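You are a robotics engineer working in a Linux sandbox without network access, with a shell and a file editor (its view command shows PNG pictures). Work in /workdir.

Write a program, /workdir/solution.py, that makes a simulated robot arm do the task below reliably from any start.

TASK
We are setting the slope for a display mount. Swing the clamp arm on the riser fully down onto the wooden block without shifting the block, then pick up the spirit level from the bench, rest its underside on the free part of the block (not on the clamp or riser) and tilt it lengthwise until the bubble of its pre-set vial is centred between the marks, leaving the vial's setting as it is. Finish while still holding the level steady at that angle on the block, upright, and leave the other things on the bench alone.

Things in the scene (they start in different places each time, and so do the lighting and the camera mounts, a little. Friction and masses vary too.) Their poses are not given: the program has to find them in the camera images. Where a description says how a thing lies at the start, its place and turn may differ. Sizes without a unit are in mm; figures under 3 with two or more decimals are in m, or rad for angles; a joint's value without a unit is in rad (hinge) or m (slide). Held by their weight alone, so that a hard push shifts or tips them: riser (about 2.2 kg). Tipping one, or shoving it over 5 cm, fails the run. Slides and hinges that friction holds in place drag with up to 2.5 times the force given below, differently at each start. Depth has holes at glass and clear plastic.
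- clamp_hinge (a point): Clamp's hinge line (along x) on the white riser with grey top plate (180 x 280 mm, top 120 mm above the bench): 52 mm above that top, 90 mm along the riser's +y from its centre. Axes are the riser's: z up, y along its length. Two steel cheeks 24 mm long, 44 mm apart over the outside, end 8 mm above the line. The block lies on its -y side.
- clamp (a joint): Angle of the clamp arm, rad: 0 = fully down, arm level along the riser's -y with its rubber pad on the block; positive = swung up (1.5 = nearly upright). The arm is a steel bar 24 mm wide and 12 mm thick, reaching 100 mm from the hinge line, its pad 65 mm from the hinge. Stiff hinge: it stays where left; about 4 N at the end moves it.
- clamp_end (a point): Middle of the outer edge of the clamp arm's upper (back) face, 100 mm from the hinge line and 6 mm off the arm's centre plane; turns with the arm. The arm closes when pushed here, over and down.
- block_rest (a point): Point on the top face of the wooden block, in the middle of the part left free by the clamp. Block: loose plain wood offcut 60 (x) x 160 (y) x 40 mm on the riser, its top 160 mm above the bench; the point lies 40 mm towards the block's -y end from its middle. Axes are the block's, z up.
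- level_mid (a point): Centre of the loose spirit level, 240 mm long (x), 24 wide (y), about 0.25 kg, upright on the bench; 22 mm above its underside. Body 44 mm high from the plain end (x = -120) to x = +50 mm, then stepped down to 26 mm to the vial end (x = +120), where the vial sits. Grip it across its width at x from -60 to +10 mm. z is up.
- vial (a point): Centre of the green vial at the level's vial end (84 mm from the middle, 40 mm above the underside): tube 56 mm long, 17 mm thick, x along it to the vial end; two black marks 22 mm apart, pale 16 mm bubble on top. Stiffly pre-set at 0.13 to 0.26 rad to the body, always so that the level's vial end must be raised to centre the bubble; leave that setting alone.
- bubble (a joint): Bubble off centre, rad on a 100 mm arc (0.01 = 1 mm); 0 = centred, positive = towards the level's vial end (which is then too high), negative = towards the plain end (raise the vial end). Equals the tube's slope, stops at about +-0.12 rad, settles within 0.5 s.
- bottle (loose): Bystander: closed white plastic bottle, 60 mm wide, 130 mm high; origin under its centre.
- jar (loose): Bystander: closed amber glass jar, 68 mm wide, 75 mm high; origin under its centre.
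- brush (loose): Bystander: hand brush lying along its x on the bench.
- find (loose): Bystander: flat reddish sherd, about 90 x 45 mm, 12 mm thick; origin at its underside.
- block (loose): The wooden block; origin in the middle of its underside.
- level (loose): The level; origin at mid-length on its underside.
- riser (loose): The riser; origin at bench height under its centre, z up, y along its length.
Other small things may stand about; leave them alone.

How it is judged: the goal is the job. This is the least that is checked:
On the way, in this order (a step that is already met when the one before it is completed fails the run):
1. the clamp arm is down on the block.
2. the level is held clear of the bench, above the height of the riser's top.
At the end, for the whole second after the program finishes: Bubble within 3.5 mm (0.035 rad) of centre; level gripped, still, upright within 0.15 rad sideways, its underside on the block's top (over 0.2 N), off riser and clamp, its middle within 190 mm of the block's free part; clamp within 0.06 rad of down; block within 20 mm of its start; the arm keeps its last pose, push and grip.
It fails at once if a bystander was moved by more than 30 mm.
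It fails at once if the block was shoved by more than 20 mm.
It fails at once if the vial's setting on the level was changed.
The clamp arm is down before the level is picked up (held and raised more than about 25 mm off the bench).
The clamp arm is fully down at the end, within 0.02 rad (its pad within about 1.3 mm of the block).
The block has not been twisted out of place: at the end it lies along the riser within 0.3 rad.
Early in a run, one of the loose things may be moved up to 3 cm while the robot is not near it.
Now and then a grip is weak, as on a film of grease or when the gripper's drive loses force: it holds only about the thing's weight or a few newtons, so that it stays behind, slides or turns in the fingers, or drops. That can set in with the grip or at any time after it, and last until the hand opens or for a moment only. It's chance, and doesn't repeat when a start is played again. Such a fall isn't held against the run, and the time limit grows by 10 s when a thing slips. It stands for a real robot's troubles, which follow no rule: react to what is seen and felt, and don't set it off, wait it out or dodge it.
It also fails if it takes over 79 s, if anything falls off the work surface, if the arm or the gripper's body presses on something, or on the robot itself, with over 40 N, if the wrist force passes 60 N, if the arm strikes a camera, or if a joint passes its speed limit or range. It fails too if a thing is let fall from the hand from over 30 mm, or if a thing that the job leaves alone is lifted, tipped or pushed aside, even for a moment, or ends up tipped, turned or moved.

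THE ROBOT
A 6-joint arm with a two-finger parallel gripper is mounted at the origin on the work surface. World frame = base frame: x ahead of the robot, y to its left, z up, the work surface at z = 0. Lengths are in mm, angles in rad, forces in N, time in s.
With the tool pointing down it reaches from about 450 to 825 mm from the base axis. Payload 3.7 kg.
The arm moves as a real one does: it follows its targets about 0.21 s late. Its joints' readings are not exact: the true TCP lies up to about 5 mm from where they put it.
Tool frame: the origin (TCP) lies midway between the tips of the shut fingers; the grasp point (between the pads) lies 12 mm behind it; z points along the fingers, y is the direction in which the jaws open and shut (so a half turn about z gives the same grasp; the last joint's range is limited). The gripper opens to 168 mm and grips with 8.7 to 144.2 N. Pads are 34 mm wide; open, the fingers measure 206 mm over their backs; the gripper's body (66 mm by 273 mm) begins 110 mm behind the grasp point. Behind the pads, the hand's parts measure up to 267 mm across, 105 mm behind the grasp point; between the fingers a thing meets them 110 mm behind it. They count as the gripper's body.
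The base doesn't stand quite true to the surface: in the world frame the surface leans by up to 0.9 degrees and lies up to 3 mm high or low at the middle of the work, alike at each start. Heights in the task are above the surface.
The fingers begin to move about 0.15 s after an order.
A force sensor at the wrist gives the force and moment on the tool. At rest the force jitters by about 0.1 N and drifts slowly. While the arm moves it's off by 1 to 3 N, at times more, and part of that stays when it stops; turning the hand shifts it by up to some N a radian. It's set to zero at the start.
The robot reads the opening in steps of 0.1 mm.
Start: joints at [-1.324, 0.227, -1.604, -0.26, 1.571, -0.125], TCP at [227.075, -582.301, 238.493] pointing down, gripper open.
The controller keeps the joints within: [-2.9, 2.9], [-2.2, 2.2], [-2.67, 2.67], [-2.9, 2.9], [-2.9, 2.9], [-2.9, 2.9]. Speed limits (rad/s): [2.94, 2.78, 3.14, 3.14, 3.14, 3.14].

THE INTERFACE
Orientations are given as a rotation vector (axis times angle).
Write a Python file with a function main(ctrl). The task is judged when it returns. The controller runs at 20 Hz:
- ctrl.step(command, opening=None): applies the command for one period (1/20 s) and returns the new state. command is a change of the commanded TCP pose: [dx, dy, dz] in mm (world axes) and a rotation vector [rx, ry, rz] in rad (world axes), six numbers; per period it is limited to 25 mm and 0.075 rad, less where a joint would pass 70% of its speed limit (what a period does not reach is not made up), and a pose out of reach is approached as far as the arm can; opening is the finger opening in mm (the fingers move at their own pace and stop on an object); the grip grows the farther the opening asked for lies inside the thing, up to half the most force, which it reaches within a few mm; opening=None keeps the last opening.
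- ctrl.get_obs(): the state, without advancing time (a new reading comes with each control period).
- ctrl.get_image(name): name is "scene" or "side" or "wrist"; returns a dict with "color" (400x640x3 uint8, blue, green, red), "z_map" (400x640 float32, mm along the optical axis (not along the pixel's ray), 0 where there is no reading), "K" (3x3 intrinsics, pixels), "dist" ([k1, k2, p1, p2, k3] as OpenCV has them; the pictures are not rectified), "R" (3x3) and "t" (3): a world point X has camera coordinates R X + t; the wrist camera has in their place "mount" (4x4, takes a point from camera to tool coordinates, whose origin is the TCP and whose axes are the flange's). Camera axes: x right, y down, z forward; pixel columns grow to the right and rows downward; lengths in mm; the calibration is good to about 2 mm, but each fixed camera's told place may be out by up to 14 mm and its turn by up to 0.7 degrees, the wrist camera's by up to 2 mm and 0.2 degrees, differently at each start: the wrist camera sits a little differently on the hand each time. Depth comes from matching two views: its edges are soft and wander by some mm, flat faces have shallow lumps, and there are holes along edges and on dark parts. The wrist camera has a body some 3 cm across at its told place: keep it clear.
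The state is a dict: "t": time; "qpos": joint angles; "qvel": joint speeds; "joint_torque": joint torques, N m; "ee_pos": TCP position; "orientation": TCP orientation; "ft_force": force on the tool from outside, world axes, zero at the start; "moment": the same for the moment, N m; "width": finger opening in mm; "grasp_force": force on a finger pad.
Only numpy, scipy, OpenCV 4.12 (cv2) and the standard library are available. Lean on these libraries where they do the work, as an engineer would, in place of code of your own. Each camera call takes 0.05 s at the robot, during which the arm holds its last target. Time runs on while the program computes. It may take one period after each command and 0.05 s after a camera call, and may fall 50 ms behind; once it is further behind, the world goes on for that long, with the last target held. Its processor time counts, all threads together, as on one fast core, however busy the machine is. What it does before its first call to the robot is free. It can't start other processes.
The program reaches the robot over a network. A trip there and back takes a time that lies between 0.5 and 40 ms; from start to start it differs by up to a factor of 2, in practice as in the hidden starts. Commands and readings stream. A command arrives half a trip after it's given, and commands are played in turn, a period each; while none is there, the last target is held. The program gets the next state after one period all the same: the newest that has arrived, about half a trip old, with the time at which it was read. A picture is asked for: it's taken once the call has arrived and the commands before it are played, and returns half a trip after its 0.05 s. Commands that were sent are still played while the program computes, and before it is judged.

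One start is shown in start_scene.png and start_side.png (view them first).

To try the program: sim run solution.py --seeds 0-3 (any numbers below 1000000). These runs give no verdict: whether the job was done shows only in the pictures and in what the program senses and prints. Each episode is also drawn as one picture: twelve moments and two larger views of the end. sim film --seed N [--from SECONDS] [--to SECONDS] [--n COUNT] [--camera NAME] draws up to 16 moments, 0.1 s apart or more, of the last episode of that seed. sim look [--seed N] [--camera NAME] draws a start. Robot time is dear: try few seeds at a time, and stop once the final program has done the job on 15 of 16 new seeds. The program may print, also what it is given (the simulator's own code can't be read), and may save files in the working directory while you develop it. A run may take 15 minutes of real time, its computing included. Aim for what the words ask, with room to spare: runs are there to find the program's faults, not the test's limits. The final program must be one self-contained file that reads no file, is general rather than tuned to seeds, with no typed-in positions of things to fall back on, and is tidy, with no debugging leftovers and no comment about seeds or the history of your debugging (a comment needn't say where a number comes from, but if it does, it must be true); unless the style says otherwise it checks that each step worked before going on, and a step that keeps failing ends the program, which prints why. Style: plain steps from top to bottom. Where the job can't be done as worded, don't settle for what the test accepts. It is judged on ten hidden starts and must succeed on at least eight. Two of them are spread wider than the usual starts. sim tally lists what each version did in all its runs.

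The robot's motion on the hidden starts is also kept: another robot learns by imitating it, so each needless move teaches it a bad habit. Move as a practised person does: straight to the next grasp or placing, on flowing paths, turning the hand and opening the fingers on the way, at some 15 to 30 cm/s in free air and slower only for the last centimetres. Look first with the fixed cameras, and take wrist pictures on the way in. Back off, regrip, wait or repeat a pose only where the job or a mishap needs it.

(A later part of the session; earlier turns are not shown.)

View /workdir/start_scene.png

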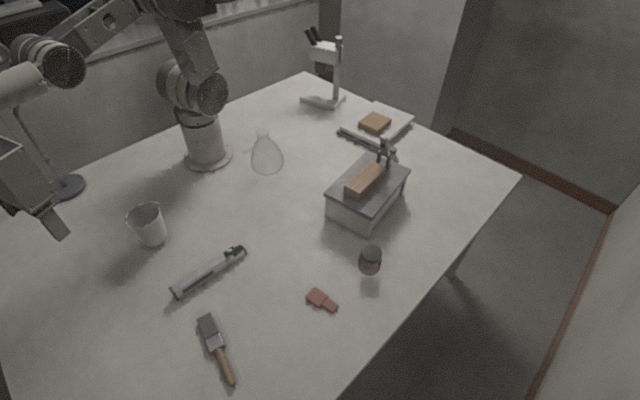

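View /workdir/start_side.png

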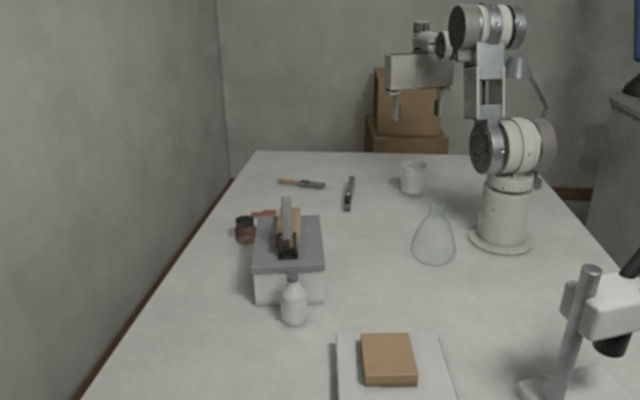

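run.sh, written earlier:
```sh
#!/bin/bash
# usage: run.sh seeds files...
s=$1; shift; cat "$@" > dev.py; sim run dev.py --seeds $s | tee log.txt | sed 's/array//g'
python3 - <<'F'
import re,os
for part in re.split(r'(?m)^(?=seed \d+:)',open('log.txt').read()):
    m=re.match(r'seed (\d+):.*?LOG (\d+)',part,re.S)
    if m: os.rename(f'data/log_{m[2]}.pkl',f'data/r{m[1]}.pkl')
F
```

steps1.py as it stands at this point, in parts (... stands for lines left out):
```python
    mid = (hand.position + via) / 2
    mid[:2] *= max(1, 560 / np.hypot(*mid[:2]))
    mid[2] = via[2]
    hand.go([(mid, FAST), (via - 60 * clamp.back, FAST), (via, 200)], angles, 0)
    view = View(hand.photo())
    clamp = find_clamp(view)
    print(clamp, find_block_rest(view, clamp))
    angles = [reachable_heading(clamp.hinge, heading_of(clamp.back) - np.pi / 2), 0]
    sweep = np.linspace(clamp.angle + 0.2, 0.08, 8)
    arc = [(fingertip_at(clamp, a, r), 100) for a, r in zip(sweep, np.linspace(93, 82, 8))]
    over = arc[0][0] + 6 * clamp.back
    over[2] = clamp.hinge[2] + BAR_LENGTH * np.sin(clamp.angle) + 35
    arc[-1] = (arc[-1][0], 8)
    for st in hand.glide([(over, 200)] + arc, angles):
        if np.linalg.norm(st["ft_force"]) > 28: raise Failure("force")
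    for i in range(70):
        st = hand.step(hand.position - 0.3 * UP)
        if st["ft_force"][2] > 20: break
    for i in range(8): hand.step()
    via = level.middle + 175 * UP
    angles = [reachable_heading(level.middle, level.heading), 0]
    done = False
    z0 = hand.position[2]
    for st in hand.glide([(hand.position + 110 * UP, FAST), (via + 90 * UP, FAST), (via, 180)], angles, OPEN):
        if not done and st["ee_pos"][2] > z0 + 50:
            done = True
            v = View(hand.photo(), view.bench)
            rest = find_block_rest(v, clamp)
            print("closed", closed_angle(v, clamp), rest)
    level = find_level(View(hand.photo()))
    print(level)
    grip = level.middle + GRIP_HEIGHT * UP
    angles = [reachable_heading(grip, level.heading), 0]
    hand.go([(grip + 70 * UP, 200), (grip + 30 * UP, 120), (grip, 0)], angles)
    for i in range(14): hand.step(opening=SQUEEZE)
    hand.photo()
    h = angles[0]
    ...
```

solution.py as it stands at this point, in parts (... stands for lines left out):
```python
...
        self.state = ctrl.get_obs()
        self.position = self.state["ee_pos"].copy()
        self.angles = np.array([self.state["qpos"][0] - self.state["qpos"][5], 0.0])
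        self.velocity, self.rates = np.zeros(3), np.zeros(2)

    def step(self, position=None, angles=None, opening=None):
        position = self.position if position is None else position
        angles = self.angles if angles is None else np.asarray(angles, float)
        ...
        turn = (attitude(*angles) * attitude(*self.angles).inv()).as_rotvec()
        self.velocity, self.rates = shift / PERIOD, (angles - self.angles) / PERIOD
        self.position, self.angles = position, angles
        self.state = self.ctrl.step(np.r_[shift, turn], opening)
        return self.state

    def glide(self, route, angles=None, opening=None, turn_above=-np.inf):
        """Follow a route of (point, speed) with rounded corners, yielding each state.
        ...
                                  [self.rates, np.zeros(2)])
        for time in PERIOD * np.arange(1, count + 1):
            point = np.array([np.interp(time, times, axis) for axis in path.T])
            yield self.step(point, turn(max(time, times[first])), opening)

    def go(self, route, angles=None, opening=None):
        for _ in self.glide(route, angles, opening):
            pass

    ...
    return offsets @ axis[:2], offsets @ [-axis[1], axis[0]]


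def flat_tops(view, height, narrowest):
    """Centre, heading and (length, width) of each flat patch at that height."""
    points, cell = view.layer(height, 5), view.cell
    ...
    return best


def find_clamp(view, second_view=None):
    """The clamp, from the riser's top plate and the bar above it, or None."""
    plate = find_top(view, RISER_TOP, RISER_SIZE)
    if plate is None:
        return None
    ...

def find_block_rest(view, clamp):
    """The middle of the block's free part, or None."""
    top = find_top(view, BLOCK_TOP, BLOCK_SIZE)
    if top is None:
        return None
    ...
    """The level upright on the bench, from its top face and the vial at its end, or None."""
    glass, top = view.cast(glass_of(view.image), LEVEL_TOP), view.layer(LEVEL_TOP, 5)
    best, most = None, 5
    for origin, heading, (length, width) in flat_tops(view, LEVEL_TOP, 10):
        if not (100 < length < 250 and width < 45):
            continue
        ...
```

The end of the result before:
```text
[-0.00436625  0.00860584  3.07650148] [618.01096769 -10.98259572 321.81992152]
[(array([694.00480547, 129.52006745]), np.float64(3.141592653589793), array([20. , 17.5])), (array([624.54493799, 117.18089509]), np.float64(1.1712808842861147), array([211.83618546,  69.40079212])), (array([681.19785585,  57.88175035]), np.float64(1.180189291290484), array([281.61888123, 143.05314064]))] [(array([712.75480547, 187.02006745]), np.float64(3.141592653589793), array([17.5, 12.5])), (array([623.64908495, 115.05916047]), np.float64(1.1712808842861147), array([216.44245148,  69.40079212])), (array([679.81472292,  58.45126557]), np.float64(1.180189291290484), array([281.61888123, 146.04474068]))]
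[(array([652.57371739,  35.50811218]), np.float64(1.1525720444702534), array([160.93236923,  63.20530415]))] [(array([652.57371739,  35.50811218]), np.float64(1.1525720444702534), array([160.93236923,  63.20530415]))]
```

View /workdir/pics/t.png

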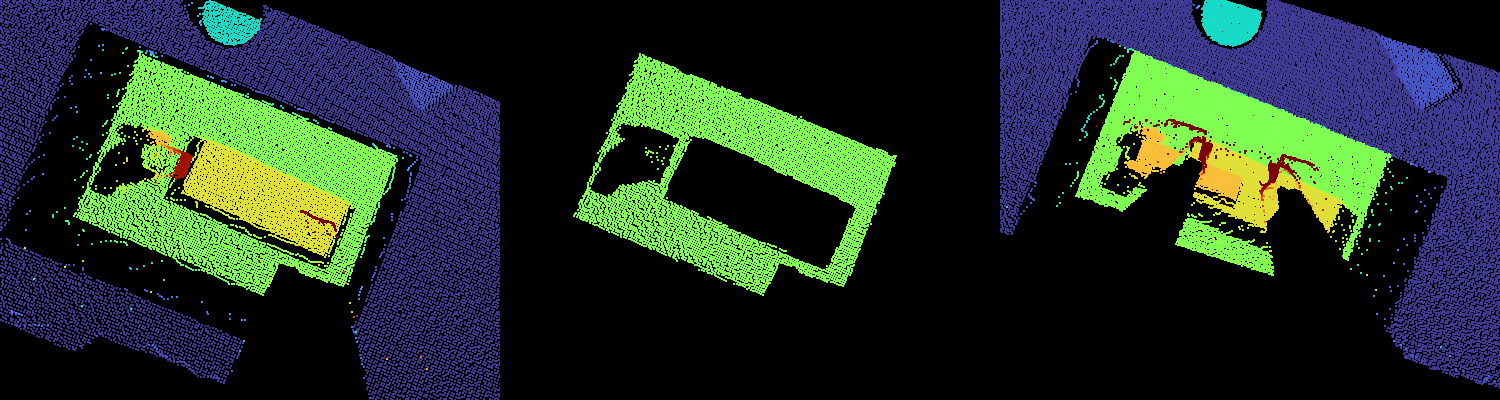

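```bash
cd /workdir; python3 - <<'E'
s=open('solution.py').read()
a=s.index('def flat_tops');b=s.index('def find_clamp')
s=s[:a]+'''def flat_tops(view, *heights):
    """Centre, heading and (length, width) of each flat patch at those heights."""
    points, cell = np.vstack([view.layer(height, 5) for height in heights]), view.cell
    if len(points) < 50:
        return
    corner = points.min(0) - 10 * cell
    cells = ((points - corner) / cell).astype(int)
    grid = np.zeros(cells.max(0)[::-1] + 10, np.uint8)
    grid[cells[:, 1], cells[:, 0]] = 1
    # Fill the gaps between points, drop walls and stray points, then bridge shadows.
    for operation, size in ((cv2.MORPH_CLOSE, 8), (cv2.MORPH_OPEN, 11), (cv2.MORPH_CLOSE, 21)):
        grid = cv2.morphologyEx(grid, operation, np.ones((int(size / cell) | 1,) * 2, np.uint8))
    for outline in cv2.findContours(grid, cv2.RETR_EXTERNAL, cv2.CHAIN_APPROX_SIMPLE)[0]:
        centre, sides, degrees = cv2.minAreaRect(outline)
        heading = np.radians(degrees) + (np.pi / 2 if sides[0] < sides[1] else 0)
        yield corner + cell * (np.array(centre) + 0.5), heading, cell * np.sort(sides)[::-1]


def find_top(view, size, *heights):
    """Centre and heading of the rectangular top of that size, or None."""
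    best, least = None, 2.5 * view.cell ** 2
    for centre, heading, sides in flat_tops(view, *heights):
        misfit = np.abs(sides - size).sum()
        if misfit < least:
            best, least = (centre, heading), misfit
    return best


'''+s[b:]
s=s.replace("find_top(view, RISER_TOP, RISER_SIZE)","find_top(view, RISER_SIZE, RISER_TOP, BLOCK_TOP)").replace("find_top(view, BLOCK_TOP, BLOCK_SIZE)","find_top(view, BLOCK_SIZE, BLOCK_TOP)").replace("flat_tops(view, LEVEL_TOP, 10)","flat_tops(view, LEVEL_TOP)")
open('solution.py','w').write(s)
s=open('steps1.py').read()
s=s.replace('''angles, OPEN):
        if not done and st["ee_pos"][2] > z0 + 50:''','''angles):
        if not done and st["ee_pos"][2] > z0 + 50:
            ctrl.op = OPEN''').replace("rest = find_block_rest(v, clamp)\n","r2 = find_block_rest(v, clamp); hand.opening = OPEN\n").replace('closed_angle(v, clamp), rest)','closed_angle(v, clamp), r2)').replace("    print(clamp, find_block_rest(view, clamp))","    rest = find_block_rest(view, clamp); print(clamp, rest)")
s=s.replace("clamp.angle + 0.2, 0.08","clamp.angle + 0.2, 0.04").replace("(arc[-1][0], 8)","(arc[-1][0], 12)").replace('''0.3 * UP)
        if st["ft_force"][2] > 20''','''0.6 * UP)
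        if st["ft_force"][2] > 19''').replace("    for i in range(8): hand.step()\n","").replace("(via - 60 * clamp.back, FAST), (via, 200)], angles, 0)","(via - 60 * clamp.back, FAST), (via, 200)], angles)").replace("    hand.go([(mid","    hand.opening = 0\n    hand.go([(mid").replace("    for i in range(14): hand.step(opening=SQUEEZE)","    hand.opening = SQUEEZE\n    for i in range(14): hand.step()")
open('steps1.py','w').write(s)
s=open('solution.py').read()
s=s.replace("np.zeros(3), np.zeros(2)\n","np.zeros(3), np.zeros(2)\n        self.opening = None\n").replace("angles=None, opening=None","angles=None").replace("np.r_[shift, turn], opening)","np.r_[shift, turn], self.opening)").replace("times[first])), opening)","times[first])))").replace("glide(route, angles, opening)","glide(route, angles)")
open('solution.py','w').write(s)
E
OMP_NUM_THREADS=1 python3 t1.py | sed 's/np.float64//g;s/array//g' | grep -v side | cut -c1-130;  ./run.sh 1 solution.py steps1.py harness.py; python3 show.py 1 5.5 30 2
```

View /workdir/pics/t.png

```text
0 (([566.45, 210.4 , 191.07]), (1.21), (1.13)) (([ 541.45, -125.96,   14.51]), (2.63)) [0.67 0.01 0.01]
0 (([564.58, 211.03, 191.22]), (1.23), (1.12)) (([ 541.63, -125.74,   14.55]), (2.62)) [0.08 0.   0.01]
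1 (([652.05, 301.6 , 172.09]), (1.59), (1.08)) (([ 459.34, -335.94,   -6.82]), (-0.13)) [0.19 0.   0.  ]
1 (([650.03, 301.6 , 172.09]), (1.59), (1.08)) (([ 459.36, -335.46,   -6.88]), (-0.13)) [0.05 0.   0.  ]
2 (([627.18, 237.18, 175.97]), (1.64), (0.96)) (([ 546.93, -153.66,   -2.41]), (-0.96)) [0.07 0.01 0.  ]
2 (([625.85, 238.91, 176.03]), (1.64), (0.94)) (([ 547.4 , -153.01,   -2.35]), (-0.96)) [0.06 0.   0.  ]
3 (([586.57, 231.47, 166.27]), (1.79), (1.17)) (([ 530.47, -223.83,   -6.59]), (-2.36)) [0.05 0.   0.  ]
3 (([585.51, 230.86, 166.28]), (1.81), (1.2)) (([ 530.65, -224.08,   -6.66]), (-2.36)) [0.05 0.   0.  ]
4 (([684.61, 149.1 , 179.89]), (1.19), (1.28)) (([ 499.54, -281.49,    7.52]), (0.37)) [0.07 0.01 0.01]
4 (([684.68, 148.83, 179.9 ]), (1.2), (1.27)) (([ 499.65, -281.78,    7.49]), (0.37)) [0.07 0.   0.  ]
5 (([623.04, 245.05, 173.96]), (1.67), (0.86)) (([ 629.88, -294.86,    1.03]), (-2.94)) [0.06 0.   0.  ]
5 (([622.09, 244.4 , 173.97]), (1.68), (0.87)) (([ 630.11, -294.23,    1.01]), (-2.95)) [0.06 0.   0.  ]
6 (([653.72, 104.67, 175.73]), (1.63), (1.15)) (([ 572.88, -348.88,    0.39]), (-2.33)) [0.3 0.  0. ]
6 (([654.28, 105.24, 175.75]), (1.61), (1.15)) (([ 575.83, -346.25,    0.35]), (-2.32)) [0.06 0.01 0.01]
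7 (([561.43, 362.57, 180.09]), (1.68), (1.26)) (([ 418.58, -331.79,    3.27]), (1.31)) [0.08 0.01 0.01]
7 (([561.05, 363.21, 180.02]), (1.67), (1.24)) (([ 418.72, -331.84,    3.2 ]), (1.31)) [0.07 0.01 0.01]
8 (([407.37, 375.98, 160.74]), (2.13), (0.95)) (([ 514.46, -241.6 ,  -10.31]), (1.38)) [0.07 0.   0.  ]
8 (([407.83, 375.19, 160.68]), (2.14), (0.97)) (([ 514.94, -241.7 ,  -10.29]), (1.38)) [0.05 0.   0.  ]
9 (([622.74, 101.01, 176.57]), (1.89), (0.83)) (([ 431.37, -282.36,   -0.5 ]), (-0.53)) [0.09 0.   0.01]
9 (([623.48, 101.89, 176.56]), (1.89), (0.82)) (([ 430.91, -282.5 ,   -0.47]), (-0.52)) [0.07 0.   0.01]
10 (([625.87, 282.3 , 177.75]), (1.73), (1.05)) (([ 475.2 , -269.93,   -0.41]), (-1.46)) [0.07 0.   0.01]
10 (([626.94, 283.12, 177.77]), (1.71), (1.02)) (([ 474.85, -269.91,   -0.43]), (-1.47)) [0.05 0.01 0.01]
11 (([502.8 , 315.72, 169.31]), (1.67), (1.27)) (([ 441.38, -193.26,   -3.72]), (-2.13)) [0.05 0.01 0.  ]
11 (([501.67, 314.33, 169.43]), (1.67), (1.27)) (([ 440.78, -192.78,   -3.66]), (-2.14)) [0.05 0.   0.  ]
mv (([697.69, 148.15, 173.36]), (1.18), (1.17), ([636.55,  -1.52, 160.39])) (([ 526.37, -287.48,   -1.5 ]), (0.364)) [264.57   2.5
mv (([695.9 , 148.97, 173.29]), (1.187), (1.21), ([636.09,  -1.76, 160.24])) (([ 525.44, -287.35,   -1.75]), (0.363)) [7.26 2.34 3
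mv (([695.02, 147.14, 172.73]), (1.182), (1.23), ([634.31,  -2.4 , 159.66])) (([ 522.79, -288.27,   -2.41]), (0.359)) [5.68 1.86 2
mv (([695.33, 149.04, 173.08]), (1.186), (1.25), ([636.04,  -0.93, 159.99])) (([ 523.82, -286.64,   -2.11]), (0.34)) [97.64  2.57 
mv (([695.29, 149.62, 172.95]), (1.19), (1.26), ([634.16,  -1.44, 159.81])) None [6.98 1.92 2.19]
riser (([695.37, 148.64, 172.95]), (1.193), (1.27), ([634.71,  -1.39, 159.81])) None [6.67 2.02 2.04]
mv (([693.62, 149.19, 172.98]), (1.193), (1.28), ([635.32,  -1.32, 159.83])) None [6.51 2.13 2.18]
riser2 (([695.89, 148.66, 173.07]), (1.177), (1.28), ([635.28,  -1.11, 159.91])) None [6.52 2.31 1.65]
mv None (([ 528.7 , -289.52,    0.39]), (0.359)) [6.88 1.   2.79]
level None (([ 528.86, -289.68,   -0.66]), (0.357)) [7.69 0.97 3.03]
level2 None (([ 527.61, -290.59,   -0.6 ]), (0.361)) [6.81 0.91 2.85]
seed 1: ran (24.37 s, 0.23 s of it while the program computed)
  peaks (forces smoothed over 0.04 s; joint_speed as a share of its limit): {'wrist_N': 28.69, 'joint_speed': 0.24}
  printed:
    Clamp(hinge=([652.05, 301.6 , 172.09]), back=([-0.02,  1.  ,  0.  ]), angle=1.076254692875191) Level(middle=([ 459.34, -335.94,   -6.82]), heading=-0.13035053915047712)
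    Clamp(hinge=([646.45, 305.06, 178.45]), back=([-0.01,  1.  ,  0.  ]), angle=1.0780984013375143) [644.82 145.61 164.94]
    closed -0.0010031845987160891 [643.77 143.24 164.92]
    Level(middle=([ 476.99, -344.84,    2.63]), heading=-0.1321830534647841)
    LOG 450865 t=23.1
seed 1 drawn, picture: /workdir/pics/film_15_1.png
1 run
5.54 [648.2 268.  252.6] dz -17.5 v 98 F [-2.6  2.1 12. ] Mtool [ 0.17 -1.04  0.06] w 0.4 g 4 tilt 0.005
5.64 [648.7 260.7 245.7] dz -19.1 v 98 F [-1.6  0.7 11.2] Mtool [-0.25 -0.78  0.04] w 0.4 g 4 tilt 0.006
5.74 [649.  254.1 238. ] dz -20.3 v 98 F [-2.  -0.4 11.6] Mtool [-0.69 -0.62  0.01] w 0.4 g 4 tilt 0.006
5.84 [649.3 248.4 229.8] dz -21.4 v 98 F [-1.  -2.2 11.4] Mtool [-1.07 -0.48 -0.01] w 0.4 g 4 tilt 0.006
5.94 [649.5 244.  221.6] dz -22.3 v 87 F [-1.7 -3.4 11. ] Mtool [-1.38 -0.55 -0.01] w 0.4 g 4 tilt 0.008
6.04 [649.7 240.5 212.7] dz -20.5 v 67 F [-0.2 -5.4 11.1] Mtool [-1.76 -0.26 -0.03] w 0.4 g 4 tilt 0.008
6.14 [649.7 238.2 204. ] dz -15.8 v 26 F [ 1.1 -5.6  9.8] Mtool [-2.07  0.07 -0.06] w 0.4 g 4 tilt 0.007
6.24 [649.7 236.7 197. ] dz -9.9 v 12 F [ 2.2 -5.8  8.9] Mtool [-2.14  0.51 -0.1 ] w 0.4 g 4 tilt 0.007
6.34 [649.6 236.1 192.8] dz -7.0 v 12 F [ 1.7 -6.2  8. ] Mtool [-2.16  0.45 -0.1 ] w 0.4 g 4 tilt 0.006
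6.44 [649.6 235.9 190.7] dz -6.1 v 12 F [ 1.5 -6.5  8.4] Mtool [-2.28  0.18 -0.09] w 0.4 g 4 tilt 0.007
6.54 [649.6 235.9 189.2] dz -5.8 v 12 F [ 0.9 -6.5  8.4] Mtool [-2.33  0.06 -0.09] w 0.4 g 4 tilt 0.007
6.64 [649.6 235.8 187.9] dz -5.7 v 12 F [ 0.7 -6.8  8.3] Mtool [-2.27  0.02 -0.08] w 0.4 g 4 tilt 0.007
6.74 [649.6 235.7 186.6] dz -5.6 v 12 F [ 0.6 -7.4  8.5] Mtool [-2.41 -0.02 -0.08] w 0.4 g 4 tilt 0.007
6.84 [649.6 235.7 185.4] dz -5.6 v 12 F [ 0.6 -6.2  7.7] Mtool [-2.18 -0.03 -0.08] w 0.4 g 4 tilt 0.007
6.94 [649.6 235.8 184.2] dz -5.6 v 12 F [-0.  -5.8  9.6] Mtool [-1.98 -0.22 -0.09] w 0.4 g 5 tilt 0.007
7.04 [649.8 235.8 183.3] dz -5.9 v 12 F [-4.6 -7.4 17.1] Mtool [-2.08 -1.63 -0.14] w 0.4 g 9 tilt 0.007
7.14 [650.3 236.3 183.3] dz -7.0 v 12 F [-7.1 -6.3 22.9] Mtool [-1.75 -2.28 -0.14] w 0.4 g 11 tilt 0.009
7.24 [650.8 236.7 183.2] dz -2.8 v 52 F [-8.2 -6.3 27.3] Mtool [-1.61 -2.63 -0.16] w 0.4 g 14 tilt 0.011
7.34 [650.8 236.7 183.3] dz 7.2 v 117 F [ 1.1 -3.5 20.4] Mtool [-0.95  0.1  -0.02] w 0.4 g 10 tilt 0.011
7.44 [647.8 236.8 183.7] dz 22.1 v 176 F [ 0.1  1.7 -1.6] Mtool [ 0.11 -0.02 -0.01] w 0.4 g 0 tilt 0.002
7.54 [645.3 235.3 190.6] dz 32.2 v 213 F [-0.4  1.8 -1.9] Mtool [ 0.15  0.02 -0.02] w 0.4 g 0 tilt -0.005
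7.64 [644.  230.  205.5] dz 32.6 v 256 F [-0.1  2.2 -0. ] Mtool [ 0.21  0.08 -0.01] w 0.4 g 0 tilt -0.003
7.74 [641.  218.8 222. ] dz 28.2 v 269 F [0.1 1.5 2. ] Mtool [ 0.21  0.04 -0.01] w 0.4 g 0 tilt -0.000
7.90 [633.  189.9 245.5] dz 13.1 v 270 F [-0.6 -0.5  1.2] Mtool [-0.15 -0.07 -0.02] w 0.4 g 0 tilt 0.004
8.00 [628.  172.9 255. ] dz 9.5 v 270 F [0.1 2.2 1.9] Mtool [ 0.11  0.04 -0.02] w 0.4 g 0 tilt 0.007
8.10 [621.  153.8 259.9] dz 8.7 v 270 F [-0.4  2.4  0.3] Mtool [ 0.15  0.01 -0.02] w 10.1 g 0 tilt 0.004
8.20 [613.3 130.7 265. ] dz 6.3 v 270 F [ 0.5  2.9 -0.7] Mtool [ 0.08  0.   -0.02] w 25.0 g 0 tilt 0.003
8.30 [605.6 105.9 269.8] dz 3.2 v 270 F [-0.7  2.5  1.5] Mtool [ 0.03  0.   -0.02] w 40.4 g 0 tilt 0.004
8.40 [597.4  80.5 273. ] dz 0.8 v 270 F [1.1 0.8 1.1] Mtool [ 0.04 -0.   -0.02] w 55.9 g 0 tilt 0.005
8.50 [589.1  55.  274.8] dz -0.9 v 270 F [ 0.5  1.  -0.4] Mtool [ 0.04 -0.   -0.02] w 61.3 g 0 tilt 0.005
8.60 [580.7  29.4 275.7] dz -2.2 v 270 F [-0.3  2.4 -0.7] Mtool [ 0.03 -0.01 -0.01] w 61.9 g 0 tilt 0.004
8.70 [571.9   3.8 275.7] dz -3.1 v 270 F [ 0.6  0.8 -0.7] Mtool [ 0.03 -0.01 -0.02] w 62.1 g 0 tilt 0.003
8.80 [563.4 -21.8 275.1] dz -4.0 v 269 F [ 0.8  0.3 -0.1] Mtool [ 0.03  0.01 -0.02] w 62.1 g 0 tilt 0.003
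8.90 [555.  -47.4 274.2] dz -4.8 v 269 F [-0.4  0.2 -1.4] Mtool [ 0.03 -0.   -0.  ] w 62.1 g 0 tilt 0.003
9.00 [546.7 -72.9 272.8] dz -5.7 v 268 F [ 0.1  0.4 -0.6] Mtool [ 0.03 -0.01 -0.02] w 62.1 g 0 tilt 0.003
9.10 [538.3 -98.4 271. ] dz -6.7 v 267 F [ 0.2  0.2 -0.1] Mtool [ 0.03  0.01 -0.02] w 62.1 g 0 tilt 0.003
9.20 [ 530.  -123.8  268.7] dz -7.9 v 265 F [1.2 1.2 1.1] Mtool [ 0.02 -0.01 -0.02] w 62.1 g 0 tilt 0.003
9.30 [ 521.8 -149.   265.9] dz -9.2 v 262 F [1.1 1.5 0.3] Mtool [ 0.02  0.   -0.01] w 62.1 g 0 tilt 0.003
9.40 [ 513.6 -174.   262.8] dz -11.2 v 258 F [-0.2  1.3 -0.7] Mtool [ 0.02 -0.01 -0.01] w 62.1 g 0 tilt 0.004
9.50 [ 505.6 -198.6  259.2] dz -13.7 v 253 F [-0.   0.8 -0.5] Mtool [ 0.02  0.   -0.01] w 62.1 g 0 tilt 0.005
9.60 [ 497.8 -222.8  254.2] dz -16.2 v 247 F [-0.3  1.6  0.9] Mtool [ 0.02 -0.01 -0.02] w 62.1 g 0 tilt 0.005
9.70 [ 490.1 -246.2  247.9] dz -19.3 v 240 F [0.9 0.3 1. ] Mtool [ 0.01 -0.   -0.02] w 62.1 g 0 tilt 0.005
9.80 [ 482.8 -268.7  240.2] dz -23.4 v 229 F [ 0.6 -0.2  2.4] Mtool [-0.02 -0.02 -0.02] w 62.1 g 0 tilt 0.005
9.90 [ 475.9 -289.7  230.7] dz -28.5 v 213 F [ 0.1 -0.1  0.4] Mtool [-0.03 -0.02 -0.02] w 62.1 g 0 tilt 0.005
10.00 [ 469.8 -308.3  218.8] dz -32.7 v 181 F [0.8 0.5 0.6] Mtool [-0.08 -0.03 -0.01] w 62.1 g 0 tilt 0.005
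10.10 [ 464.9 -322.7  204.4] dz -35.7 v 179 F [ 1.3 -0.4  0.4] Mtool [-0.13 -0.05 -0.02] w 62.1 g 0 tilt 0.004
10.25 [ 460.3 -333.7  180.9] dz -31.4 v 197 F [ 0.1  0.3 -0.3] Mtool [-0.05 -0.07 -0.02] w 62.1 g 0 tilt 0.001
10.35 [ 460.4 -337.2  168. ] dz -37.8 v 197 F [0.5 0.2 1.4] Mtool [-0.   -0.04 -0.01] w 62.1 g 0 tilt 0.004
10.45 [ 462.2 -339.8  152.5] dz -41.0 v 197 F [-0.1  0.8  2.1] Mtool [ 0.03 -0.05 -0.01] w 62.1 g 0 tilt 0.006
10.55 [ 465.1 -342.3  134.1] dz -41.3 v 192 F [-0.1 -0.3 -0.5] Mtool [ 0.01 -0.05 -0.02] w 62.1 g 0 tilt 0.005
10.65 [ 469.4 -344.5  115. ] dz -40.1 v 177 F [ 0.7  0.4 -0.5] Mtool [ 0.01  0.01 -0.01] w 62.1 g 0 tilt 0.004
10.75 [ 473.3 -345.9   96. ] dz -36.7 v 149 F [ 0.8  1.1 -0.9] Mtool [ 0.01  0.05 -0.01] w 62.1 g 0 tilt 0.003
10.85 [ 475.5 -346.5   78. ] dz -31.6 v 122 F [-0.2  1.8  0.3] Mtool [ 0.02  0.05 -0.02] w 62.1 g 0 tilt 0.002
10.95 [ 476.3 -346.6   62.4] dz -26.6 v 101 F [0.9 1.5 0.5] Mtool [ 0.03  0.02 -0.01] w 62.1 g 0 tilt 0.001
11.05 [ 476.6 -346.8   49.5] dz -22.3 v 83 F [-0.4  0.7  0.4] Mtool [ 0.02  0.01 -0.02] w 62.1 g 0 tilt 0.001
11.15 [ 476.7 -346.9   38.8] dz -18.8 v 67 F [ 0.7  0.8 -0.7] Mtool [ 0.02  0.01 -0.01] w 62.1 g 0 tilt 0.001
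11.25 [ 476.8 -346.8   29.9] dz -12.7 v 16 F [0.8 1.  0.1] Mtool [ 0.01  0.01 -0.01] w 62.1 g 0 tilt 0.001
11.35 [ 476.6 -345.9   22.6] dz -5.5 v 0 F [ 0.6  1.6 -0.8] Mtool [ 0.04  0.01 -0.02] w 62.1 g 0 tilt -0.000
11.45 [ 476.6 -345.4   19. ] dz -1.9 v 0 F [ 0.4  0.7 -0.9] Mtool [ 0.03  0.   -0.01] w 58.5 g 0 tilt -0.001
11.55 [ 477.1 -345.5   18.5] dz -1.4 v 0 F [0.5 0.7 0.1] Mtool [ 0.02  0.02 -0.02] w 45.1 g 0 tilt 0.001
11.65 [ 477.5 -345.6   18.6] dz -1.5 v 0 F [0.5 0.7 0.1] Mtool [ 0.01  0.02 -0.01] w 29.8 g 0 tilt 0.002
11.75 [ 477.7 -345.7   18.6] dz -1.4 v 0 F [-1.5  2.   7.7] Mtool [ 0.38 -0.64 -0.03] w 23.8 g 72 tilt 0.002
11.85 [ 477.8 -345.8   18.6] dz -1.4 v 0 F [-1.7  2.   8.9] Mtool [ 0.44 -0.71 -0.02] w 23.8 g 72 tilt 0.002
11.95 [ 477.8 -345.8   18.6] dz -1.4 v 0 F [-1.9  2.1  8.8] Mtool [ 0.46 -0.74 -0.03] w 23.8 g 72 tilt 0.002
12.10 [ 477.8 -345.8   18.6] dz 1.8 v 33 F [-1.5  2.   8.3] Mtool [ 0.41 -0.66 -0.03] w 23.8 g 72 tilt 0.002
12.20 [ 477.3 -345.3   18.6] dz 10.3 v 102 F [ 1.   0.5 -1.1] Mtool [-0.06  0.27 -0.01] w 23.8 g 72 tilt 0.001
12.30 [ 475.8 -343.8   20.6] dz 23.0 v 161 F [ 0.6  0.8 -4.3] Mtool [ 0.01  0.   -0.01] w 23.8 g 72 tilt -0.004
12.40 [ 475.3 -342.9   28.9] dz 35.1 v 220 F [ 0.3  0.5 -4.1] Mtool [ 0.02 -0.02 -0.01] w 23.8 g 72 tilt -0.006
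12.50 [ 476.3 -342.5   44.2] dz 45.2 v 267 F [-0.6  0.6 -3. ] Mtool [-0.03  0.01 -0.02] w 23.8 g 72 tilt -0.005
12.60 [ 478.  -340.9   64.5] dz 50.4 v 267 F [-0.1  1.  -3.6] Mtool [-0.06 -0.01 -0.01] w 23.8 g 72 tilt -0.004
12.70 [ 481.1 -337.5   88.9] dz 50.6 v 267 F [-0.5 -0.1 -1.2] Mtool [-0.08 -0.02 -0.01] w 23.8 g 72 tilt -0.002
12.80 [ 485.6 -331.6  114.4] dz 47.9 v 267 F [ 0.2 -0.3 -2.4] Mtool [-0.08 -0.03 -0.02] w 23.8 g 72 tilt 0.000
12.90 [ 491.3 -322.8  138.9] dz 43.8 v 267 F [ 1.9  0.4 -2.1] Mtool [-0.09 -0.03 -0.02] w 23.8 g 72 tilt 0.001
13.00 [ 498.4 -311.1  161.4] dz 38.5 v 267 F [-0.3 -0.9 -1.2] Mtool [-0.08 -0.04 -0.02] w 23.8 g 72 tilt 0.002
13.10 [ 507.2 -296.5  181.6] dz 31.6 v 266 F [-0.7  1.2 -1.8] Mtool [-0.06 -0.04 -0.02] w 23.8 g 72 tilt 0.004
13.20 [ 517.5 -279.2  198.7] dz 24.5 v 264 F [ 0.   0.5 -0.9] Mtool [-0.06 -0.04 -0.01] w 23.8 g 72 tilt 0.007
13.30 [ 529.  -259.8  212.1] dz 18.4 v 262 F [ 1.1  1.5 -1.7] Mtool [-0.02 -0.04 -0.01] w 23.8 g 72 tilt 0.010
13.40 [ 541.3 -238.9  222.3] dz 13.7 v 259 F [ 0.2  0.2 -2.6] Mtool [-0.   -0.05 -0.01] w 23.8 g 72 tilt 0.014
13.50 [ 553.8 -217.4  230. ] dz 10.0 v 256 F [-0.4  0.9 -2.7] Mtool [ 0.02 -0.05 -0.01] w 23.8 g 72 tilt 0.018
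13.60 [ 566.7 -195.8  236.4] dz 6.4 v 252 F [-0.  -0.2 -2.6] Mtool [ 0.03 -0.08 -0.01] w 23.8 g 72 tilt 0.025
13.70 [ 579.6 -174.1  240.8] dz 3.9 v 249 F [ 0.2  0.3 -3.7] Mtool [ 0.03 -0.09 -0.02] w 23.8 g 72 tilt 0.031
13.80 [ 592.2 -152.5  243.5] dz 2.3 v 245 F [ 0.8 -0.6 -2.8] Mtool [ 0.03 -0.09 -0.01] w 23.8 g 72 tilt 0.037
13.90 [ 604.5 -131.   245.2] dz 1.2 v 241 F [ 1.   0.5 -2.6] Mtool [ 0.03 -0.15 -0.01] w 23.8 g 72 tilt 0.043
14.00 [ 617.  -109.9  246.4] dz -0.0 v 237 F [ 0.2  0.3 -2.7] Mtool [ 0.04 -0.16 -0.01] w 23.8 g 72 tilt 0.051
14.10 [629.5 -88.9 247.1] dz -1.0 v 233 F [ 0.4  1.1 -2.2] Mtool [ 0.04 -0.19 -0.03] w 23.8 g 72 tilt 0.058
14.20 [641.6 -68.3 247.2] dz -1.8 v 229 F [ 0.8  0.6 -1.1] Mtool [ 0.04 -0.21 -0.01] w 23.8 g 72 tilt 0.066
14.30 [653.6 -48.2 246.9] dz -2.4 v 225 F [ 0.5  0.9 -2.5] Mtool [ 0.05 -0.24 -0.  ] w 23.8 g 72 tilt 0.074
14.40 [665.3 -28.5 246.2] dz -3.0 v 219 F [ 0.4  1.3 -1.9] Mtool [ 0.05 -0.26 -0.02] w 23.8 g 72 tilt 0.082
14.50 [676.8  -9.1 245.3] dz -3.6 v 213 F [-0.3  2.3 -4.2] Mtool [ 0.03 -0.3  -0.02] w 23.8 g 72 tilt 0.089
14.60 [688.1   9.8 244.1] dz -4.4 v 206 F [ 0.9  1.6 -3.4] Mtool [ 0.06 -0.33 -0.01] w 23.8 g 72 tilt 0.097
14.70 [699.   28.1 242.5] dz -5.2 v 198 F [ 1.   0.9 -2.9] Mtool [ 0.05 -0.34 -0.01] w 23.8 g 72 tilt 0.104
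14.80 [709.6  45.9 240.6] dz -6.2 v 188 F [ 1.   0.7 -2.8] Mtool [ 0.06 -0.37 -0.02] w 23.8 g 72 tilt 0.111
14.90 [719.7  62.9 238.1] dz -7.5 v 177 F [ 0.7  0.2 -2.5] Mtool [ 0.06 -0.4  -0.01] w 23.8 g 72 tilt 0.117
15.00 [729.3  79.1 235. ] dz -9.2 v 164 F [ 0.9  0.4 -1.5] Mtool [ 0.07 -0.41 -0.01] w 23.8 g 72 tilt 0.123
15.10 [738.3  94.2 231.2] dz -11.6 v 146 F [-0.   0.4 -2.2] Mtool [ 0.06 -0.43 -0.01] w 23.8 g 72 tilt 0.127
15.20 [746.3 107.9 226.2] dz -14.8 v 110 F [ 0.2  0.7 -3.5] Mtool [ 0.1  -0.42 -0.02] w 23.8 g 72 tilt 0.132
15.30 [753.1 119.  219.5] dz -14.3 v 52 F [ 0.6  2.7 -2.7] Mtool [ 0.2  -0.39 -0.02] w 23.8 g 72 tilt 0.135
15.46 [757.9 127.6 207.2] dz -3.4 v 6 F [ 0.3  1.7 -4.2] Mtool [ 0.14 -0.49 -0.01] w 23.8 g 72 tilt 0.135
15.56 [759.2 128.6 204.6] dz -1.4 v 6 F [ 0.3  0.9 -3.6] Mtool [ 0.06 -0.49 -0.01] w 23.8 g 72 tilt 0.137
15.66 [760.4 128.8 205.1] dz -2.5 v 6 F [ 0.1  1.  -2.7] Mtool [ 0.03 -0.47 -0.01] w 23.8 g 72 tilt 0.140
15.76 [761.  129.1 205.1] dz -3.1 v 6 F [ 0.1  1.1 -2.9] Mtool [ 0.03 -0.49 -0.02] w 23.8 g 72 tilt 0.142
15.86 [761.3 129.4 204.5] dz -3.1 v 6 F [-0.1  0.9 -2.9] Mtool [ 0.03 -0.5  -0.01] w 23.8 g 72 tilt 0.142
15.96 [761.4 129.7 203.4] dz -2.7 v 6 F [ 0.1  0.8 -2.5] Mtool [ 0.05 -0.49 -0.01] w 23.8 g 72 tilt 0.142
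16.06 [761.1 129.9 202.1] dz -1.9 v 6 F [ 0.   0.5 -3.2] Mtool [ 0.04 -0.5  -0.01] w 23.8 g 72 tilt 0.141
16.16 [760.9 129.9 201.1] dz -1.6 v 6 F [ 0.1  1.  -2.8] Mtool [ 0.03 -0.5  -0.01] w 23.8 g 72 tilt 0.141
16.26 [760.8 130.  200.4] dz -1.4 v 6 F [ 0.2  0.9 -2.7] Mtool [ 0.04 -0.49 -0.02] w 23.8 g 72 tilt 0.140
16.36 [760.8 130.  199.7] dz -1.4 v 6 F [ 0.1  0.9 -2.8] Mtool [ 0.03 -0.49 -0.02] w 23.8 g 72 tilt 0.140
16.46 [760.8 130.  199.1] dz -1.3 v 6 F [ 0.2  0.8 -2.9] Mtool [ 0.03 -0.5  -0.01] w 23.8 g 72 tilt 0.140
16.56 [760.7 130.  198.4] dz -1.3 v 6 F [ 0.2  0.9 -3. ] Mtool [ 0.04 -0.48 -0.01] w 23.8 g 72 tilt 0.140
16.66 [760.7 130.  197.8] dz -1.2 v 6 F [ 0.1  0.9 -2.7] Mtool [ 0.04 -0.49 -0.01] w 23.8 g 72 tilt 0.140
16.76 [760.7 130.  197.2] dz -1.2 v 6 F [ 0.1  0.9 -2.6] Mtool [ 0.03 -0.49 -0.  ] w 23.8 g 72 tilt 0.140
16.86 [760.8 130.  196.7] dz -1.4 v 6 F [-0.2  0.7 -0.5] Mtool [-0.02 -0.81 -0.04] w 23.8 g 72 tilt 0.140
16.96 [761.  130.  196.5] dz -1.4 v 0 F [-0.8  0.6  2.4] Mtool [-0.07 -1.21 -0.05] w 23.8 g 72 tilt 0.141
17.06 [761.1 130.  196.3] dz -1.2 v 0 F [-1.6  0.4  5.1] Mtool [-0.15 -1.59 -0.08] w 23.8 g 72 tilt 0.141
17.16 [761.1 130.  196.1] dz -1.1 v 0 F [-1.9  0.4  6.6] Mtool [-0.2  -1.84 -0.11] w 23.8 g 72 tilt 0.141
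17.26 [761.1 130.1 196.1] dz -1.0 v 0 F [-2.3  0.3  6.8] Mtool [-0.23 -1.96 -0.12] w 23.8 g 72 tilt 0.142
17.36 [761.2 130.1 196.1] dz -1.0 v 0 F [-2.1  0.4  6.9] Mtool [-0.2  -1.94 -0.1 ] w 23.8 g 72 tilt 0.142
17.46 [761.2 130.1 196.1] dz -1.0 v 0 F [-2.1  0.4  6.9] Mtool [-0.2  -1.93 -0.11] w 23.8 g 72 tilt 0.142
17.56 [761.2 130.1 196.1] dz -1.0 v 0 F [-2.2  0.4  6.8] Mtool [-0.2  -1.94 -0.1 ] w 23.8 g 72 tilt 0.142
17.66 [761.2 130.1 196.1] dz -1.0 v 0 F [-2.2  0.4  6.7] Mtool [-0.21 -1.94 -0.1 ] w 23.8 g 72 tilt 0.142
17.76 [761.2 130.1 196.1] dz -1.0 v 0 F [-2.1  0.5  6.8] Mtool [-0.21 -1.95 -0.1 ] w 23.8 g 72 tilt 0.142
17.86 [761.2 130.1 196.1] dz -1.0 v 0 F [-2.1  0.5  6.8] Mtool [-0.2  -1.94 -0.1 ] w 23.8 g 72 tilt 0.142
18.01 [761.2 130.1 196.1] dz -0.3 v 14 F [-2.1  0.5  6.9] Mtool [-0.2  -1.94 -0.12] w 23.8 g 72 tilt 0.142
18.11 [761.3 130.1 195.9] dz 1.3 v 14 F [-1.4  0.6  9.5] Mtool [-0.13 -1.98 -0.03] w 23.8 g 72 tilt 0.144
18.21 [761.3 130.1 196.2] dz 1.7 v 0 F [0.3 0.8 9.6] Mtool [-0.   -1.53 -0.02] w 23.8 g 72 tilt 0.150
18.31 [760.9 130.1 197.4] dz 0.4 v 0 F [1.4 0.8 7.3] Mtool [ 0.03 -0.92 -0.01] w 23.8 g 72 tilt 0.159
18.41 [760.7 130.2 198.2] dz -0.3 v 0 F [2.1 0.6 5.4] Mtool [ 0.08 -0.55  0.  ] w 23.8 g 72 tilt 0.163
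18.51 [760.7 130.2 198.2] dz -0.4 v 0 F [1.9 0.7 6.4] Mtool [ 0.09 -0.66  0.  ] w 23.8 g 72 tilt 0.164
18.61 [760.7 130.2 198.2] dz -0.3 v 0 F [1.5 0.8 7. ] Mtool [ 0.06 -0.85 -0.01] w 23.8 g 72 tilt 0.165
18.71 [760.7 130.2 198.2] dz -0.4 v 0 F [1.3 0.6 7.1] Mtool [ 0.06 -0.92 -0.  ] w 23.8 g 72 tilt 0.165
18.86 [760.7 130.2 198.2] dz 0.3 v 14 F [1.3 0.7 7.2] Mtool [ 0.05 -0.94  0.  ] w 23.8 g 72 tilt 0.166
18.96 [760.7 130.2 198.3] dz 1.6 v 14 F [0.3 0.7 8.2] Mtool [ 0.02 -1.42 -0.02] w 23.8 g 72 tilt 0.167
19.06 [760.5 130.2 199. ] dz 1.6 v 0 F [-0.4  0.6  9. ] Mtool [-0.01 -1.59 -0.02] w 23.8 g 72 tilt 0.174
19.16 [760.1 130.3 200.2] dz 0.4 v 0 F [0.9 0.3 6.9] Mtool [ 0.03 -0.87 -0.  ] w 23.8 g 72 tilt 0.183
19.26 [759.9 130.3 200.9] dz -0.3 v 0 F [2.4 0.5 5.3] Mtool [ 0.1  -0.5   0.01] w 23.8 g 72 tilt 0.187
19.36 [759.8 130.3 201. ] dz -0.4 v 0 F [2.1 0.8 6.2] Mtool [ 0.09 -0.67  0.01] w 23.8 g 72 tilt 0.188
19.46 [759.9 130.3 201. ] dz -0.4 v 0 F [1.9 0.8 6.8] Mtool [ 0.08 -0.85 -0.  ] w 23.8 g 72 tilt 0.189
19.56 [759.9 130.3 201. ] dz -0.4 v 0 F [1.6 0.7 6.9] Mtool [ 0.06 -0.91 -0.01] w 23.8 g 72 tilt 0.189
19.72 [759.9 130.3 201. ] dz 0.3 v 14 F [1.5 0.8 7. ] Mtool [ 0.06 -0.92  0.01] w 23.8 g 72 tilt 0.190
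19.82 [759.9 130.3 201.1] dz 1.6 v 14 F [0.6 0.7 7.9] Mtool [ 0.04 -1.38 -0.  ] w 23.8 g 72 tilt 0.191
19.92 [759.7 130.3 201.8] dz 1.6 v 0 F [-0.1  0.7  9. ] Mtool [ 0.01 -1.55 -0.02] w 23.8 g 72 tilt 0.198
20.02 [759.2 130.4 203. ] dz 0.4 v 0 F [1.3 0.8 6.7] Mtool [ 0.05 -0.86 -0.  ] w 23.8 g 72 tilt 0.207
20.12 [759.  130.4 203.7] dz -0.3 v 0 F [2.  1.  5.3] Mtool [ 0.11 -0.54  0.01] w 23.8 g 72 tilt 0.211
20.22 [758.9 130.4 203.8] dz -0.4 v 0 F [1.9 1.  6.2] Mtool [ 0.1  -0.67  0.01] w 23.8 g 72 tilt 0.212
20.32 [759.  130.4 203.8] dz -0.4 v 0 F [1.5 0.9 6.6] Mtool [ 0.08 -0.84  0.01] w 23.8 g 72 tilt 0.213
20.42 [759.  130.4 203.8] dz -0.4 v 0 F [1.6 1.  6.6] Mtool [ 0.07 -0.89  0.01] w 23.8 g 72 tilt 0.213
20.57 [759.  130.4 203.8] dz 0.3 v 14 F [1.4 0.8 6.7] Mtool [ 0.09 -0.91  0.  ] w 23.8 g 72 tilt 0.214
20.67 [759.  130.4 203.9] dz 1.6 v 14 F [0.3 0.9 7.5] Mtool [ 0.05 -1.34 -0.01] w 23.8 g 72 tilt 0.215
20.77 [758.7 130.4 204.6] dz 1.5 v 0 F [-0.   0.7  8.5] Mtool [ 0.02 -1.48 -0.01] w 23.8 g 72 tilt 0.222
20.87 [758.3 130.5 205.8] dz 0.4 v 0 F [1.2 0.4 6.6] Mtool [ 0.07 -0.84  0.  ] w 23.8 g 72 tilt 0.231
20.97 [758.  130.5 206.4] dz -0.3 v 0 F [2.2 0.9 5.3] Mtool [ 0.1  -0.55  0.02] w 23.8 g 72 tilt 0.235
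21.07 [758.  130.5 206.5] dz -0.4 v 0 F [2.  0.9 6.1] Mtool [ 0.11 -0.67  0.02] w 23.8 g 72 tilt 0.236
21.17 [758.  130.5 206.5] dz -0.4 v 0 F [1.7 0.9 6.6] Mtool [ 0.09 -0.83  0.02] w 23.8 g 72 tilt 0.237
21.27 [758.  130.5 206.5] dz -0.4 v 0 F [1.7 0.8 6.6] Mtool [ 0.1  -0.88 -0.  ] w 23.8 g 72 tilt 0.237
21.43 [758.  130.5 206.5] dz 0.3 v 14 F [1.6 0.9 6.7] Mtool [ 0.09 -0.91  0.01] w 23.8 g 72 tilt 0.238
21.52 [758.  130.5 206.6] dz 1.5 v 14 F [0.4 1.  7.3] Mtool [ 0.06 -1.31 -0.  ] w 23.8 g 72 tilt 0.239
21.62 [757.7 130.6 207.3] dz 1.5 v 0 F [0.  0.6 8. ] Mtool [ 0.04 -1.43  0.  ] w 23.8 g 72 tilt 0.246
21.73 [757.3 130.6 208.5] dz 0.4 v 0 F [1.4 0.5 7.3] Mtool [ 0.08 -0.83  0.01] w 23.8 g 72 tilt 0.255
21.82 [757.  130.7 209.1] dz -0.3 v 0 F [2.3 1.  5.6] Mtool [ 0.12 -0.57  0.02] w 23.8 g 72 tilt 0.259
21.93 [757.  130.7 209.2] dz -0.4 v 0 F [2.  0.9 6. ] Mtool [ 0.12 -0.68  0.03] w 23.8 g 72 tilt 0.261
22.02 [757.  130.7 209.2] dz -0.4 v 0 F [1.6 1.  6.5] Mtool [ 0.1  -0.83  0.01] w 23.8 g 72 tilt 0.261
22.12 [757.  130.7 209.3] dz -0.4 v 0 F [1.5 1.  6.5] Mtool [ 0.1  -0.87  0.01] w 23.8 g 72 tilt 0.261
22.27 [757.  130.7 209.3] dz 0.3 v 14 F [1.6 0.9 6.6] Mtool [ 0.09 -0.89  0.02] w 23.8 g 72 tilt 0.262
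22.38 [757.  130.7 209.4] dz 1.5 v 14 F [0.5 0.8 7.1] Mtool [ 0.08 -1.28  0.01] w 23.8 g 72 tilt 0.263
22.48 [756.7 130.7 210.1] dz 1.4 v 0 F [0.4 1.  8. ] Mtool [ 0.07 -1.37  0.01] w 23.8 g 72 tilt 0.270
22.57 [756.2 130.8 211.2] dz 0.4 v 0 F [1.8 1.3 6.8] Mtool [ 0.1  -0.82  0.  ] w 23.8 g 72 tilt 0.279
22.68 [755.9 130.8 211.8] dz -0.3 v 0 F [2.3 0.9 5.6] Mtool [ 0.11 -0.59  0.02] w 23.8 g 72 tilt 0.283
22.77 [755.9 130.8 211.9] dz -0.4 v 0 F [2.2 1.1 6. ] Mtool [ 0.12 -0.7   0.02] w 23.8 g 72 tilt 0.285
22.88 [755.9 130.8 211.9] dz -0.4 v 0 F [1.8 1.1 6.5] Mtool [ 0.12 -0.82  0.02] w 23.8 g 72 tilt 0.285
22.98 [755.9 130.8 211.9] dz -0.4 v 0 F [1.6 1.  6.4] Mtool [ 0.11 -0.87  0.02] w 23.8 g 72 tilt 0.285
```

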